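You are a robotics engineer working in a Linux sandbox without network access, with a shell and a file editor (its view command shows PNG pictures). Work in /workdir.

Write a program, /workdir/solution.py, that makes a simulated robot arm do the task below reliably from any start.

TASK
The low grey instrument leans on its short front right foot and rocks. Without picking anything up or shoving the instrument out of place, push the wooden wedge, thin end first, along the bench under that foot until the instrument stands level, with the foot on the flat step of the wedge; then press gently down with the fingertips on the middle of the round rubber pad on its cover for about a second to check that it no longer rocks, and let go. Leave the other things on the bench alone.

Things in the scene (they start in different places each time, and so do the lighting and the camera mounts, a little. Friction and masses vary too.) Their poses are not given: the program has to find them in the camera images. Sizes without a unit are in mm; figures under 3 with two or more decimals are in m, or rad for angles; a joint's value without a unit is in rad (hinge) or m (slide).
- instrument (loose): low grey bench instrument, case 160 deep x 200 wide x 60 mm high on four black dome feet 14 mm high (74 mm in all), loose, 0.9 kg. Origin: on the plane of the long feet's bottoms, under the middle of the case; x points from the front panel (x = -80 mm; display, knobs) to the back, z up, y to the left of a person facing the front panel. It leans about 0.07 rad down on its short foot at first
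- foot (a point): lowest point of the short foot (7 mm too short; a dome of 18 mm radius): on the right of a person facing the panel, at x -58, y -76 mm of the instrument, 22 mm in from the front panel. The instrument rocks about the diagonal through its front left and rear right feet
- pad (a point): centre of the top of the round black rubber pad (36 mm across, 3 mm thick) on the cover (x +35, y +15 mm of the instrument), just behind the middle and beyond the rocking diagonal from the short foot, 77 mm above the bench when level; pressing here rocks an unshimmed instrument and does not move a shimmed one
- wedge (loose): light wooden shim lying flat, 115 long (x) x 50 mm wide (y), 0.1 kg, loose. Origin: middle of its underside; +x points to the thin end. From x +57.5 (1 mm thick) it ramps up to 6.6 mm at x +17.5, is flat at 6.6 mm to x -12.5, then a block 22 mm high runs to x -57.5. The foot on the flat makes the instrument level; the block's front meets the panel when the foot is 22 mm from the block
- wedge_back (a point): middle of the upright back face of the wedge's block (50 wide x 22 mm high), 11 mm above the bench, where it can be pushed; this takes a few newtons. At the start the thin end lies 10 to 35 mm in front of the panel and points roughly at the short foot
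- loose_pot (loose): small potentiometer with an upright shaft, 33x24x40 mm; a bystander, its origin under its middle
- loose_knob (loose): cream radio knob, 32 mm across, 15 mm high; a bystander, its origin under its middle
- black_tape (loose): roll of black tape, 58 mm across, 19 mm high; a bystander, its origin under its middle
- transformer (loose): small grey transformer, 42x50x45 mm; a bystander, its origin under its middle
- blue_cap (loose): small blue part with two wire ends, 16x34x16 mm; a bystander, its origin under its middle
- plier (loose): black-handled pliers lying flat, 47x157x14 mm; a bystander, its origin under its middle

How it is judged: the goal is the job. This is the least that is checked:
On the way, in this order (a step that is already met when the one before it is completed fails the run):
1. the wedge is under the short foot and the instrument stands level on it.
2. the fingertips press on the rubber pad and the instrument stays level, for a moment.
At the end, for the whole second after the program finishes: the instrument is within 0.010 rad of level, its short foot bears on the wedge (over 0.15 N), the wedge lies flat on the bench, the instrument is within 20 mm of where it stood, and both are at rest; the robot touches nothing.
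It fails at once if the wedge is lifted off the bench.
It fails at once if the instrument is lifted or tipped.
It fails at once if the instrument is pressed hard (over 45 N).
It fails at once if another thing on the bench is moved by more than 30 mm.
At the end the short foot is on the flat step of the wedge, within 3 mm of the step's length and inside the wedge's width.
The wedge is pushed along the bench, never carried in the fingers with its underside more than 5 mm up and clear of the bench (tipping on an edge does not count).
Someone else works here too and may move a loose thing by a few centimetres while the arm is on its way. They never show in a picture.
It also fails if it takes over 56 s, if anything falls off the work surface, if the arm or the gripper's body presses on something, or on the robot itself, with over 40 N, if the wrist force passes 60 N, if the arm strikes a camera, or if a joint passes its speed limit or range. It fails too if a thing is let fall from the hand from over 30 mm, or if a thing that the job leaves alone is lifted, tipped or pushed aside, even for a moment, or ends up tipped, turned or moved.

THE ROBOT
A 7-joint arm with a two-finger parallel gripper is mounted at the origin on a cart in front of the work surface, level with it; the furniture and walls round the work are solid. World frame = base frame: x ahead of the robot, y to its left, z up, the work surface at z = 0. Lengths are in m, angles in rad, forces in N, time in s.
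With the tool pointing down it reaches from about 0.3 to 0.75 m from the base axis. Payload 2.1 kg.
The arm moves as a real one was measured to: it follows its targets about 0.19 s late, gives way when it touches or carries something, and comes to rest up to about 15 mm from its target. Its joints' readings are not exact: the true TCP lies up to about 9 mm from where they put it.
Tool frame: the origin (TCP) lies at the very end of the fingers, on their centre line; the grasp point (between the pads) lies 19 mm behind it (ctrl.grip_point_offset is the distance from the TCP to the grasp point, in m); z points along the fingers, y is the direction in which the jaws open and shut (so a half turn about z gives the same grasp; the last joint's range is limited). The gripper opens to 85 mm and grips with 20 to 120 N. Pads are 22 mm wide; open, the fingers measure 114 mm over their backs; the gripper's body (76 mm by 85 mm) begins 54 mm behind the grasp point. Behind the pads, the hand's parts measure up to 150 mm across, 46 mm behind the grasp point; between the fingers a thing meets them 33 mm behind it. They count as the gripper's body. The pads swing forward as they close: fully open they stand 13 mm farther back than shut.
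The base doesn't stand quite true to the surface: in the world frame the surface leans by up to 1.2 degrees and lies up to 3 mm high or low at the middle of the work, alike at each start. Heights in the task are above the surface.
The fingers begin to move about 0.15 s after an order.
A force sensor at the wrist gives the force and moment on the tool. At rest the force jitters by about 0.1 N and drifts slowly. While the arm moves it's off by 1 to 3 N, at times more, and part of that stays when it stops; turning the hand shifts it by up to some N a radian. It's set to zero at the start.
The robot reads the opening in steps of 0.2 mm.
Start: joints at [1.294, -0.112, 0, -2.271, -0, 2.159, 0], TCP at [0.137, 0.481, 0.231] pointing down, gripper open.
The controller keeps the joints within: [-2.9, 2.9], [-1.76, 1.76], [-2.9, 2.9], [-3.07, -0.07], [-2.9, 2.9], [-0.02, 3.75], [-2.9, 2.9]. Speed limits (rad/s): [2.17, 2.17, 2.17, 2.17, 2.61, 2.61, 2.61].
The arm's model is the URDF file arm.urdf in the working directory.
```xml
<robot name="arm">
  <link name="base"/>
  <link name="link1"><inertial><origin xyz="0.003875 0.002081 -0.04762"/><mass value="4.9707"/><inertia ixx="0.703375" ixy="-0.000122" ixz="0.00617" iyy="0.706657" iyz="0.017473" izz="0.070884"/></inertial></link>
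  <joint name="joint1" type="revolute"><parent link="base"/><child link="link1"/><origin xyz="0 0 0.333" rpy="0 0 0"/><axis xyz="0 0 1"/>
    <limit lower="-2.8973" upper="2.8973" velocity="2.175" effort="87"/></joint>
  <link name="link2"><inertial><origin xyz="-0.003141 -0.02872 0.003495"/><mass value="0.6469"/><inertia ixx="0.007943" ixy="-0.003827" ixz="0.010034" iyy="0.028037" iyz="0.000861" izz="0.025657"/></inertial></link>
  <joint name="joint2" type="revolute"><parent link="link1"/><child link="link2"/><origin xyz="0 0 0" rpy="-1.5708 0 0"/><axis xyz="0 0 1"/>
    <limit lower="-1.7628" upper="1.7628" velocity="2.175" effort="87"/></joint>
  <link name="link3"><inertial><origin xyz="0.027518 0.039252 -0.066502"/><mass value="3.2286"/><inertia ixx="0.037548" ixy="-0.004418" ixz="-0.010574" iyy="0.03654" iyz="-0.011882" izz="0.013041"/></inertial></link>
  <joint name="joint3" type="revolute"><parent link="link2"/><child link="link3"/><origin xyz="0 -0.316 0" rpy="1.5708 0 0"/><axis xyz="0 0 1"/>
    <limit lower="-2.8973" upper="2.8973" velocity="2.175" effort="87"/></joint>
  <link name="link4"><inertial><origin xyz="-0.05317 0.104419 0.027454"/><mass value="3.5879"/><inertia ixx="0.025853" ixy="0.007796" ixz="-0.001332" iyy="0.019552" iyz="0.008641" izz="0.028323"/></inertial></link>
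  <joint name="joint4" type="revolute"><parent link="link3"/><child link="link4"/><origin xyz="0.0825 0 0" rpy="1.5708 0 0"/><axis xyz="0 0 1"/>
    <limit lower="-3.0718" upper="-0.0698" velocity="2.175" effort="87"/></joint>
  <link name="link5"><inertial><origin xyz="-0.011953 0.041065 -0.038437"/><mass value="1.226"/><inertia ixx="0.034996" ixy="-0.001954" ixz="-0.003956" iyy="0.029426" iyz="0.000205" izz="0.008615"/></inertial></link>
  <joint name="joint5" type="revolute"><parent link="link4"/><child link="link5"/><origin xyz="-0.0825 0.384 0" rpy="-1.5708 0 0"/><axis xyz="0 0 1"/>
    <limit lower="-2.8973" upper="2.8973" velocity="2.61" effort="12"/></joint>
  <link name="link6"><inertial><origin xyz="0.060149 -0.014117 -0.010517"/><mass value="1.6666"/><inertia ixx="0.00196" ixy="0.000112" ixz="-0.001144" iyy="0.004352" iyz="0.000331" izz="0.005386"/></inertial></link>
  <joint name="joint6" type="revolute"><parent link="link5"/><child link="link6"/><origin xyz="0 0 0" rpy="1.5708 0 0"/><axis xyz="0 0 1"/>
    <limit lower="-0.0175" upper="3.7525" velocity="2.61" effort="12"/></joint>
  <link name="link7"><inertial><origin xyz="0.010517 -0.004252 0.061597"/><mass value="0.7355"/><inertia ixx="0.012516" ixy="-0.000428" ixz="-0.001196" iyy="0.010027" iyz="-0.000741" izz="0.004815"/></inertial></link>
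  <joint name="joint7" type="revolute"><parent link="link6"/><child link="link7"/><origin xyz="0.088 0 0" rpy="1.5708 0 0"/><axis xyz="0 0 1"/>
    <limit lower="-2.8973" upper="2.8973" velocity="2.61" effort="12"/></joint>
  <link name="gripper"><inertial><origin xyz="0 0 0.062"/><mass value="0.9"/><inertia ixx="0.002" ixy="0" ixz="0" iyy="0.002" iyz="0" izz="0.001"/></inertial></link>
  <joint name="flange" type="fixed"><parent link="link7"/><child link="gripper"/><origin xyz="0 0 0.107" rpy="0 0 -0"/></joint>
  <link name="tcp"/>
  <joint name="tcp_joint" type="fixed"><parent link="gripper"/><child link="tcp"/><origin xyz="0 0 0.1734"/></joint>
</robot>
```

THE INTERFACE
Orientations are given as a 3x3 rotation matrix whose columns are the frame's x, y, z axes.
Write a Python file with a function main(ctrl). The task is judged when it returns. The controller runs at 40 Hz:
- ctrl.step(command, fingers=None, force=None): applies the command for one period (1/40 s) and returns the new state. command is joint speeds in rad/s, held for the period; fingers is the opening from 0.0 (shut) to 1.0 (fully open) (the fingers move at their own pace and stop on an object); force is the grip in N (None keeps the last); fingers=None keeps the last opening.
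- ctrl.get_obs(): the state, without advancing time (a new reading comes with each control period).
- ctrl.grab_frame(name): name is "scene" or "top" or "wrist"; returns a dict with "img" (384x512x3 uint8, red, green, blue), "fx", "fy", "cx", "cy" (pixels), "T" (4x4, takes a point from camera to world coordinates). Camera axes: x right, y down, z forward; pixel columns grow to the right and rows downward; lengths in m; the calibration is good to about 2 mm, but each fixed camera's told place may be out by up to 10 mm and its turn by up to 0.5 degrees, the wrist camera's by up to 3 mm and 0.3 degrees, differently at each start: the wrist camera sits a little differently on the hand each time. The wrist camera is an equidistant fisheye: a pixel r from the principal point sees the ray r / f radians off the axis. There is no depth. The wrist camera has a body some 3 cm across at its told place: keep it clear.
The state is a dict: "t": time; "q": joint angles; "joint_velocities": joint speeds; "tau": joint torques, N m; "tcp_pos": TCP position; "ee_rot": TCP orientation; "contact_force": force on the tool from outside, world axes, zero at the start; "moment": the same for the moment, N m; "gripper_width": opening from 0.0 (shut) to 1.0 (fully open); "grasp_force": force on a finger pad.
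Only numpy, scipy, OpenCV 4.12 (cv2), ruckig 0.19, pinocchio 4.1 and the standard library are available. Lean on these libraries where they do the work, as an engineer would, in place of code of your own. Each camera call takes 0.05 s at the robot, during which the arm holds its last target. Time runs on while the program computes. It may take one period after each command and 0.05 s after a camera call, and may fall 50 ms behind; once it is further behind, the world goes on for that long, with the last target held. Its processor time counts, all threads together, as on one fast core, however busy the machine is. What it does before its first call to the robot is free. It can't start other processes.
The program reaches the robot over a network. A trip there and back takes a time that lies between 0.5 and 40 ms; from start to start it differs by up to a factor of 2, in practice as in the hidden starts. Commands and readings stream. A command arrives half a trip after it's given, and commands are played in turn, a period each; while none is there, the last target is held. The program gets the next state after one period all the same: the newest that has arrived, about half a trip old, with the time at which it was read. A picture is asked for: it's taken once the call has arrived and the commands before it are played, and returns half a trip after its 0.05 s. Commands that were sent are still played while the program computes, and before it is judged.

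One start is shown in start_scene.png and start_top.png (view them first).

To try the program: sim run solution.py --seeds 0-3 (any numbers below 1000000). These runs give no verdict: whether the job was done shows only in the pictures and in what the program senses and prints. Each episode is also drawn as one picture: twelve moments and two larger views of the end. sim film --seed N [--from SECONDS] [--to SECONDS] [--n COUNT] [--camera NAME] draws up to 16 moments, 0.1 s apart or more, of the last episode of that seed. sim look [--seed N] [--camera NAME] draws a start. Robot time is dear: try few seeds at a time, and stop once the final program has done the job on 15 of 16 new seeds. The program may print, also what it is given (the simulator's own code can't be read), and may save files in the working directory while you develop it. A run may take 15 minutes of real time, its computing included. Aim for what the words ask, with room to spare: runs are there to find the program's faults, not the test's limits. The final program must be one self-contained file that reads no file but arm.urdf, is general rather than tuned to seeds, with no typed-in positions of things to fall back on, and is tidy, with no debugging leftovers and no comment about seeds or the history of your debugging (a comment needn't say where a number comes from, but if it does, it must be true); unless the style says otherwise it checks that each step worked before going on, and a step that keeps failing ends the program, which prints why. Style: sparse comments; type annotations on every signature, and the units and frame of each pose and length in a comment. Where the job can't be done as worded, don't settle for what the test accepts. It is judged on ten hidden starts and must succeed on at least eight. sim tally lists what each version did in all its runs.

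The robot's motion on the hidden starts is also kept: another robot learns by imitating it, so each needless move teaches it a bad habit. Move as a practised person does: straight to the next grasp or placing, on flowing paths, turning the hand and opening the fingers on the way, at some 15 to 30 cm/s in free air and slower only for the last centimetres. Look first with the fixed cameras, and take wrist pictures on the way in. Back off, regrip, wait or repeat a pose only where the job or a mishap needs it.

View /workdir/start_scene.png

View /workdir/start_top.png

```bash
cd /workdir; ls -la; sim --help; sim run --help; sim look --help; sim film --help; nproc; python -c "import matplotlib"
```

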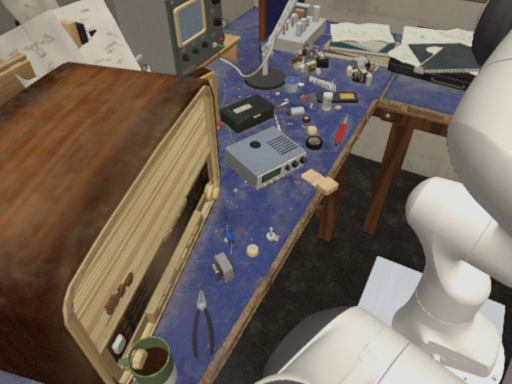

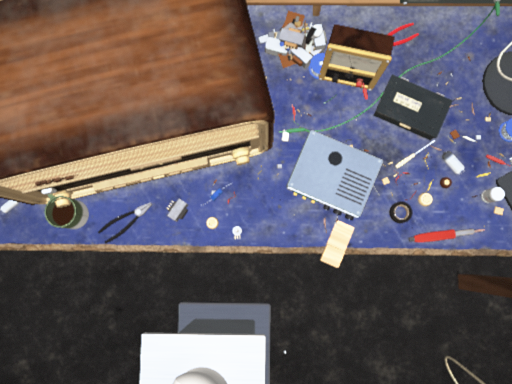

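```text
total 616
drwxr-xr-x  3 agent agent   4096 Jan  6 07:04 .
drwxr-xr-x 23 root  root    4096 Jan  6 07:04 ..
-rw-r--r--  1 agent agent   3563 Jan  1  1970 arm.urdf
drwxr-xr-x  2 agent agent   4096 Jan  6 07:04 pics
-rw-r--r--  1 agent agent 315160 Jan  1  1970 start_scene.png
-rw-r--r--  1 agent agent 294993 Jan  1  1970 start_top.png
usage: sim [-h] {run,look,film,tally} ...

positional arguments:
  {run,look,film,tally}

options:
  -h, --help            show this help message and exit
usage: sim run [-h] [--seeds SEEDS] [--film] program

positional arguments:
  program

options:
  -h, --help     show this help message and exit
  --seeds SEEDS
  --film
usage: sim look [-h] [--seed SEED] [--camera CAMERA]

options:
  -h, --help       show this help message and exit
  --seed SEED
  --camera CAMERA
usage: sim film [-h] [--seed SEED] [--from START] [--to STOP] [--n N]
                [--camera CAMERA]

options:
  -h, --help       show this help message and exit
  --seed SEED
  --from START
  --to STOP
  --n N
  --camera CAMERA
4
Traceback (most recent call last):
  File "<string>", line 1, in <module>
    import matplotlib
ModuleNotFoundError: No module named 'matplotlib'
```

```bash
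cd /workdir; for s in 0 1 2 3; do sim look --seed $s --camera top; done; sim look --seed 0 --camera wrist; sim look --seed 0; ls -la pics; sim tally
```

```text
picture: /workdir/pics/look_1.png
picture: /workdir/pics/look_2.png
picture: /workdir/pics/look_3.png
picture: /workdir/pics/look_4.png
picture: /workdir/pics/look_5.png
picture: /workdir/pics/look_6.png
total 1764
drwxr-xr-x 2 agent agent   4096 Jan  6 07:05 .
drwxr-xr-x 3 agent agent   4096 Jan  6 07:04 ..
-rw-r--r-- 1 agent agent 293127 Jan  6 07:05 look_1.png
-rw-r--r-- 1 agent agent 297670 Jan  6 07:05 look_2.png
-rw-r--r-- 1 agent agent 300061 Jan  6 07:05 look_3.png
-rw-r--r-- 1 agent agent 296586 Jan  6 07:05 look_4.png
-rw-r--r-- 1 agent agent 288541 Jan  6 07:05 look_5.png
-rw-r--r-- 1 agent agent 309658 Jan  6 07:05 look_6.png
no runs yet
```

```bash
cd /workdir; python -c "
import cv2,numpy as np
I=[cv2.imread(f'pics/look_{i}.png') for i in range(1,7)]
print([i.shape for i in I])
cv2.imwrite('m.png',np.vstack([np.hstack(I[:3]),np.hstack(I[3:])]))"
```

View /workdir/m.png

```text
[(384, 512, 3), (384, 512, 3), (384, 512, 3), (384, 512, 3), (384, 512, 3), (384, 512, 3)]
```

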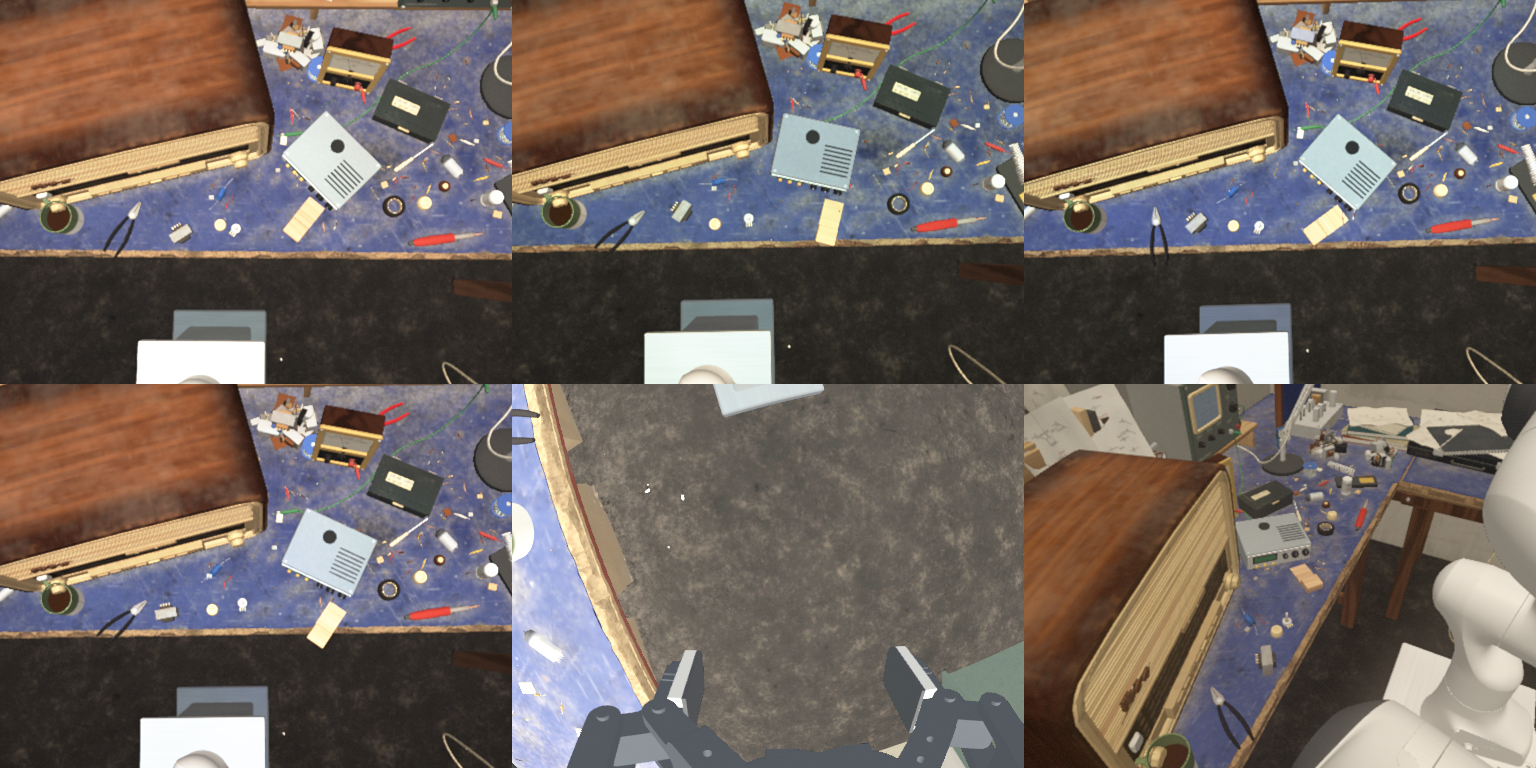

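```bash
cd /workdir; mkdir -p data; cat > probe.py <<'E'
import numpy as np, pickle, time
def main(ctrl):
    np.set_printoptions(precision=4,suppress=True)
    o=ctrl.get_obs(); print(o, ctrl.grip_point_offset)
    d={'obs':o}
    for n in ('top','scene','wrist'):
        f=ctrl.grab_frame(n); d[n]=f
        print(n,{k:v for k,v in f.items() if k!='img'}, ctrl.get_obs()['t'])
    T=np.eye(4);T[:3,:3]=o['ee_rot'];T[:3,3]=o['tcp_pos']
    print(np.linalg.inv(T)@d['wrist']['T'])
    pickle.dump(d,open(f'data/start_{int(abs(d["top"]["T"][0,3])*1e6)}.pkl','wb'))
E
sim run probe.py --seeds 0-1; ls data
```

```text
seed 0: ran (1.52 s)
  peaks (forces smoothed over 0.04 s; joint_speed as a share of its limit): {'wrist_N': 0.03, 'joint_speed': 0.0}
  printed:
    {'t': 0.0, 'q': array([ 1.294 , -0.1116, -0.0001, -2.2703, -0.    ,  2.1593,  0.    ]), 'joint_velocities': array([-0.0008, -0.0001, -0.0005,  0.0004,  0.0006,  0.0015,  0.0003]), 'tau': array([  0.1782, -25.9248,   0.0908,  22.38  ,   0.5831,   2.4202,
            -0.0123]), 'tcp_pos': array([0.1367, 0.4812, 0.2315]), 'ee_rot': array([[ 0.2734,  0.9619,  0.0002],
           [ 0.9619, -0.2734,  0.0006],
           [ 0.0006, -0.    , -1.    ]]), 'contact_force': array([0., 0., 0.]), 'moment': array([-0.0033, -0.0021, -0.0049]), 'grasp_force': 0.0, 'gripper_width': 1.0004683840749415} 0.0187
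    top {'fx': 528.6913371938257, 'fy': 528.6913371938257, 'cx': 256.22817290714175, 'cy': 190.8998718586481, 'T': array([[-0.0002, -0.99  ,  0.1411,  0.3431],
           [-1.    , -0.001 , -0.0087, -0.1253],
           [ 0.0087, -0.1411, -0.99  ,  1.3761],
           [ 0.    ,  0.    ,  0.    ,  1.    ]])} 0.0667
    scene {'fx': 400.2634374699835, 'fy': 400.2634374699835, 'cx': 254.205569249504, 'cy': 191.80407591773047, 'T': array([[-0.8918, -0.3003,  0.3385,  0.1287],
           [-0.4521,  0.6228, -0.6386,  0.5154],
           [-0.019 , -0.7225, -0.6911,  0.8092],
           [ 0.    ,  0.    ,  0.    ,  1.    ]])} 0.1417
    wrist {'fx': 337.3892789163827, 'fy': 337.3892789163827, 'cx': 247.50824800200806, 'cy': 196.7605981899868, 'T': array([[-0.9617,  0.2594,  0.088 ,  0.1289],
           [ 0.2739,  0.9099,  0.3116,  0.3965],
           [ 0.0007,  0.3238, -0.9461,  0.3732],
           [ 0.    ,  0.    ,  0.    ,  1.    ]])} 0.2167
    [[ 0.0006  0.9463  0.3233 -0.0835]
     [-1.      0.0008 -0.0005  0.0156]
     [-0.0007 -0.3233  0.9463 -0.1417]
     [ 0.      0.      0.      1.    ]]
seed 1: ran (1.52 s)
  peaks (forces smoothed over 0.04 s; joint_speed as a share of its limit): {'wrist_N': 0.03, 'joint_speed': 0.0}
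  printed:
    {'t': 0.0, 'q': array([ 1.294 , -0.1116, -0.0001, -2.2704,  0.    ,  2.1594, -0.    ]), 'joint_velocities': array([-0.0007,  0.0002,  0.001 ,  0.0011,  0.0007,  0.0009,  0.0006]), 'tau': array([  0.1788, -25.9205,   0.0928,  22.3851,   0.587 ,   2.4218,
            -0.0123]), 'tcp_pos': array([0.1367, 0.4812, 0.2315]), 'ee_rot': array([[ 0.2733,  0.9619,  0.0002],
           [ 0.9619, -0.2733,  0.0006],
           [ 0.0006, -0.    , -1.    ]]), 'contact_force': array([0., 0., 0.]), 'moment': array([ 0.0049, -0.0111,  0.0033]), 'grasp_force': 0.0, 'gripper_width': 1.0004683840749415} 0.0187
    top {'fx': 528.6913371938257, 'fy': 528.6913371938257, 'cx': 256.22817290714175, 'cy': 190.8998718586481, 'T': array([[-0.0191, -0.9929,  0.1171,  0.3379],
           [-0.9998,  0.0179, -0.0109, -0.1345],
           [ 0.0088, -0.1173, -0.9931,  1.3685],
           [ 0.    ,  0.    ,  0.    ,  1.    ]])} 0.0667
    scene {'fx': 400.2634374699835, 'fy': 400.2634374699835, 'cx': 254.205569249504, 'cy': 191.80407591773047, 'T': array([[-0.865 , -0.3432,  0.3659,  0.1466],
           [-0.5017,  0.6009, -0.6222,  0.535 ],
           [-0.0063, -0.7218, -0.692 ,  0.808 ],
           [ 0.    ,  0.    ,  0.    ,  1.    ]])} 0.1333
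    wrist {'fx': 337.3892789163827, 'fy': 337.3892789163827, 'cx': 247.50824800200806, 'cy': 196.7605981899868, 'T': array([[-0.9617,  0.2594,  0.088 ,  0.1289],
           [ 0.2739,  0.9099,  0.3116,  0.3965],
           [ 0.0007,  0.3238, -0.9461,  0.3732],
           [ 0.    ,  0.    ,  0.    ,  1.    ]])} 0.2083
    [[ 0.0006  0.9463  0.3233 -0.0835]
     [-1.      0.0008 -0.0005  0.0156]
     [-0.0007 -0.3233  0.9463 -0.1418]
     [ 0.      0.      0.      1.    ]]
2 run
start_337935.pkl
start_343067.pkl
```

```bash
cd /workdir; for s in 4 5 6 7 8 9 10 11; do sim look --seed $s --camera top; done; python -c "
import cv2,numpy as np
I=[cv2.resize(cv2.imread(f'pics/look_{i}.png')[90:280,255:445],None,fx=2.1,fy=2.1,interpolation=cv2.INTER_CUBIC) for i in [1,2,3,4,7,8,9,10,11,12,13,14]]
cv2.imwrite('m.png',np.vstack([np.hstack(I[i:i+4]) for i in (0,4,8)]))"
```

View /workdir/m.png

```text
picture: /workdir/pics/look_7.png
picture: /workdir/pics/look_8.png
picture: /workdir/pics/look_9.png
picture: /workdir/pics/look_10.png
picture: /workdir/pics/look_11.png
picture: /workdir/pics/look_12.png
picture: /workdir/pics/look_13.png
picture: /workdir/pics/look_14.png
```

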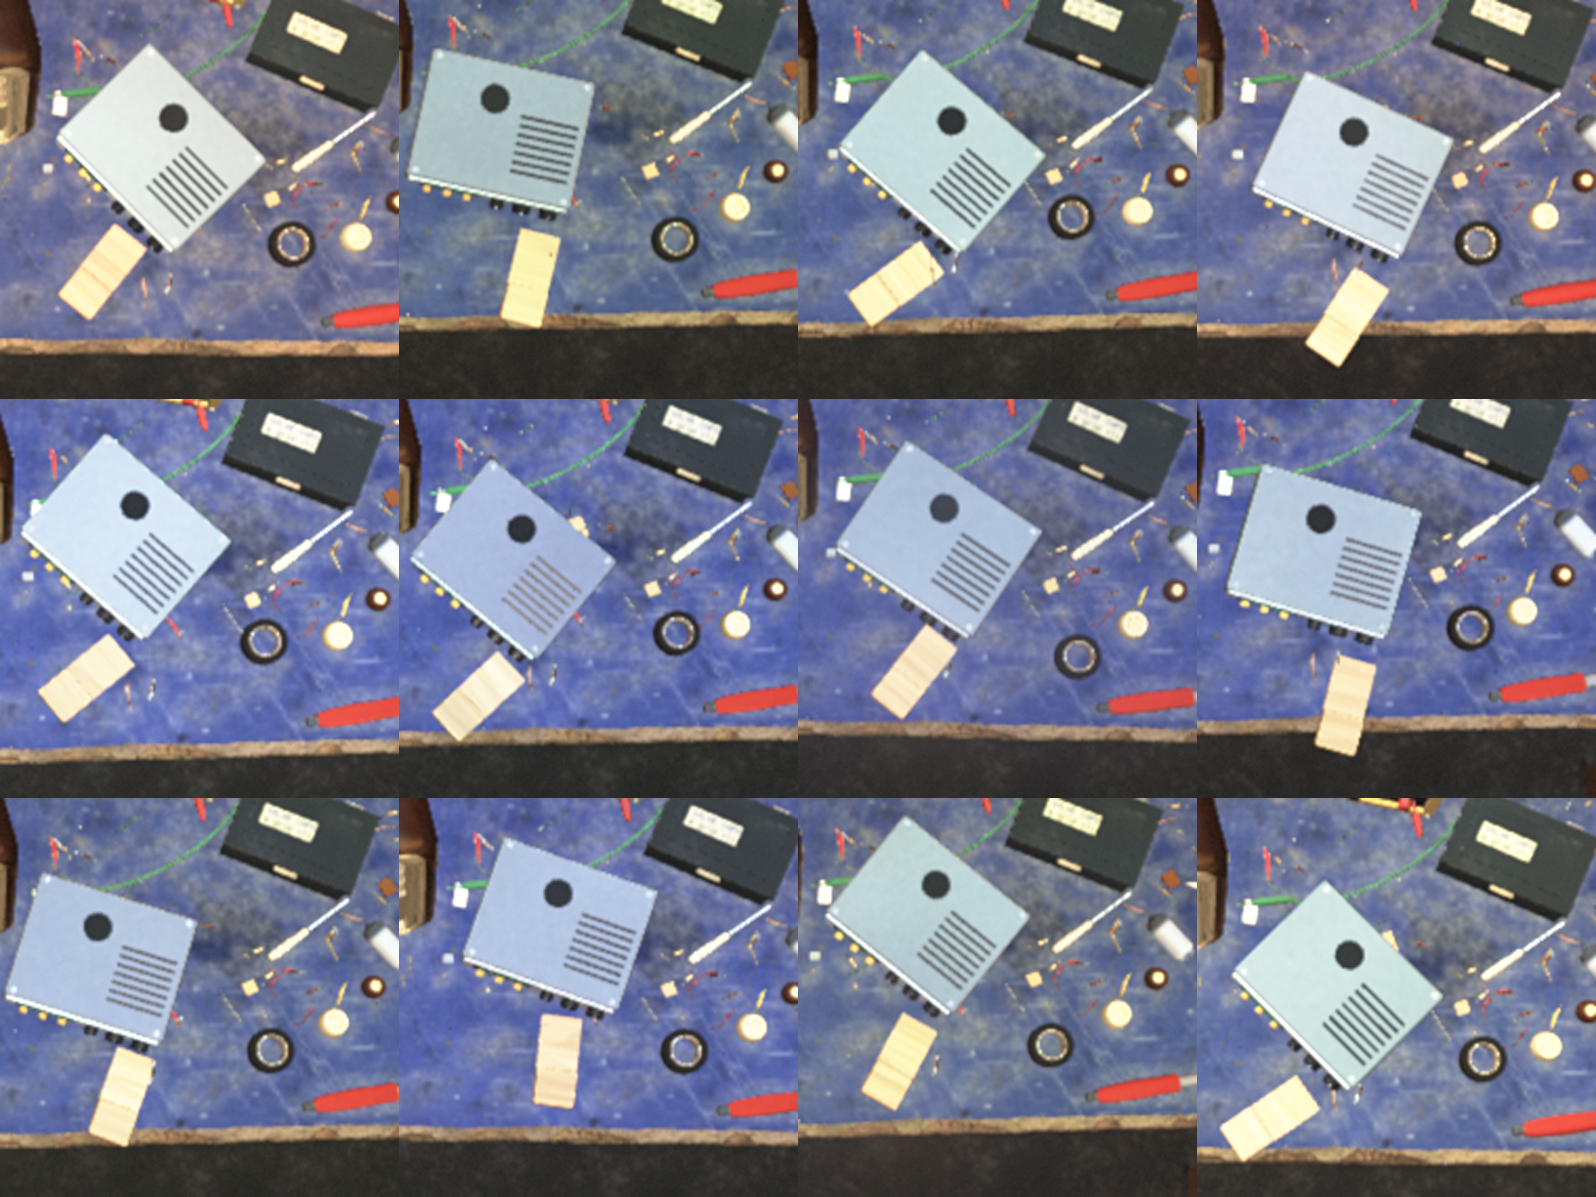

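```bash
cd /workdir; cat > t1.py <<'E'
import pickle,cv2,numpy as np, pinocchio as pin
d=pickle.load(open('data/start_337935.pkl','rb'))
f=d['top']
def rect(f,z,x0,x1,y0,y1,s):
    X,Y=np.meshgrid(np.arange(x1,x0,-s),np.arange(y1,y0,-s),indexing='ij')
    P=(np.stack([X,Y,0*X+z],-1)-f['T'][:3,3])@f['T'][:3,:3]
    return cv2.remap(f['img'],(f['fx']*P[...,0]/P[...,2]+f['cx']).astype('f4'),(f['fy']*P[...,1]/P[...,2]+f['cy']).astype('f4'),cv2.INTER_CUBIC)
cv2.imwrite('m.png',np.hstack([rect(f,z,.3,.8,-.55,-.1,.0006)[...,::-1] for z in (0.01,.072)]))
m=pin.buildModelFromUrdf('arm.urdf');D=m.createData();fid=m.getFrameId('tcp')
def R(h,t): return pin.rpy.rpyToMatrix(0,0,h)@pin.rpy.rpyToMatrix(0,-t,0)@np.diag([1,-1,-1.])
np.set_printoptions(precision=2,suppress=True)
for p,h in (((.34,-.30,.01),-.3),((.37,-.22,.01),-.95),((.36,-.32,.01),0),((.62,-.28,.077),-.5)):
  for t in (0,.26,.44):
    q=np.array([-.6,.2,0,-2.3,0,2.5,0.])
    for i in range(200):
        pin.framesForwardKinematics(m,D,q);M=D.oMf[fid]
        e=np.r_[np.array(p)-M.translation,pin.log3(R(h,t)@M.rotation.T)]
        J=pin.computeFrameJacobian(m,D,q,fid,pin.LOCAL_WORLD_ALIGNED);Ji=np.linalg.pinv(J)
        n=np.zeros(7);n[2]=-q[2]
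        q+=.3*(Ji@e+(np.eye(7)-Ji@J)@n)
    print(p,h,t,q,R(h,t)[:,2])
E
python t1.py
```

View /workdir/m.png

```text
(0.34, -0.3, 0.01) -0.3 0 [-0.72  0.23  0.   -2.55 -0.    2.78 -0.42] [ 0.  0. -1.]
(0.34, -0.3, 0.01) -0.3 0.26 [-0.6   0.23  0.   -2.62  1.1   3.06 -1.39] [ 0.25 -0.08 -0.97]
(0.34, -0.3, 0.01) -0.3 0.44 [-1.04  0.34  0.   -2.73 -0.86  3.53  0.12] [ 0.41 -0.13 -0.9 ]
(0.37, -0.22, 0.01) -0.95 0 [-0.54  0.19 -0.   -2.62 -0.    2.81  0.41] [ 0.  0. -1.]
(0.37, -0.22, 0.01) -0.95 0.26 [-0.69  0.2  -0.   -2.67 -1.24  3.07  1.49] [ 0.15 -0.21 -0.97]
(0.37, -0.22, 0.01) -0.95 0.44 [-0.22  0.31 -0.   -2.82  0.75  3.57 -0.02] [ 0.25 -0.35 -0.9 ]
(0.36, -0.32, 0.01) 0 0 [-0.73  0.29  0.   -2.46 -0.    2.74 -0.73] [ 0.  0. -1.]
(0.36, -0.32, 0.01) 0 0.26 [-0.68  0.27  0.   -2.54  0.89  2.93 -1.55] [ 0.26  0.   -0.97]
(0.36, -0.32, 0.01) 0 0.44 [-0.71  0.27  0.   -2.51  1.51  2.86 -2.17] [ 0.43  0.   -0.9 ]
(0.62, -0.28, 0.077) -0.5 0 [-0.42  0.61  0.   -1.68 -0.    2.28  0.08] [ 0.  0. -1.]
(0.62, -0.28, 0.077) -0.5 0.26 [-0.42  0.48  0.   -1.99 -0.05  2.73  0.12] [ 0.23 -0.12 -0.97]
(0.62, -0.28, 0.077) -0.5 0.44 [-0.44  0.46 -0.   -2.14 -0.23  3.03  0.28] [ 0.37 -0.2  -0.9 ]
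```

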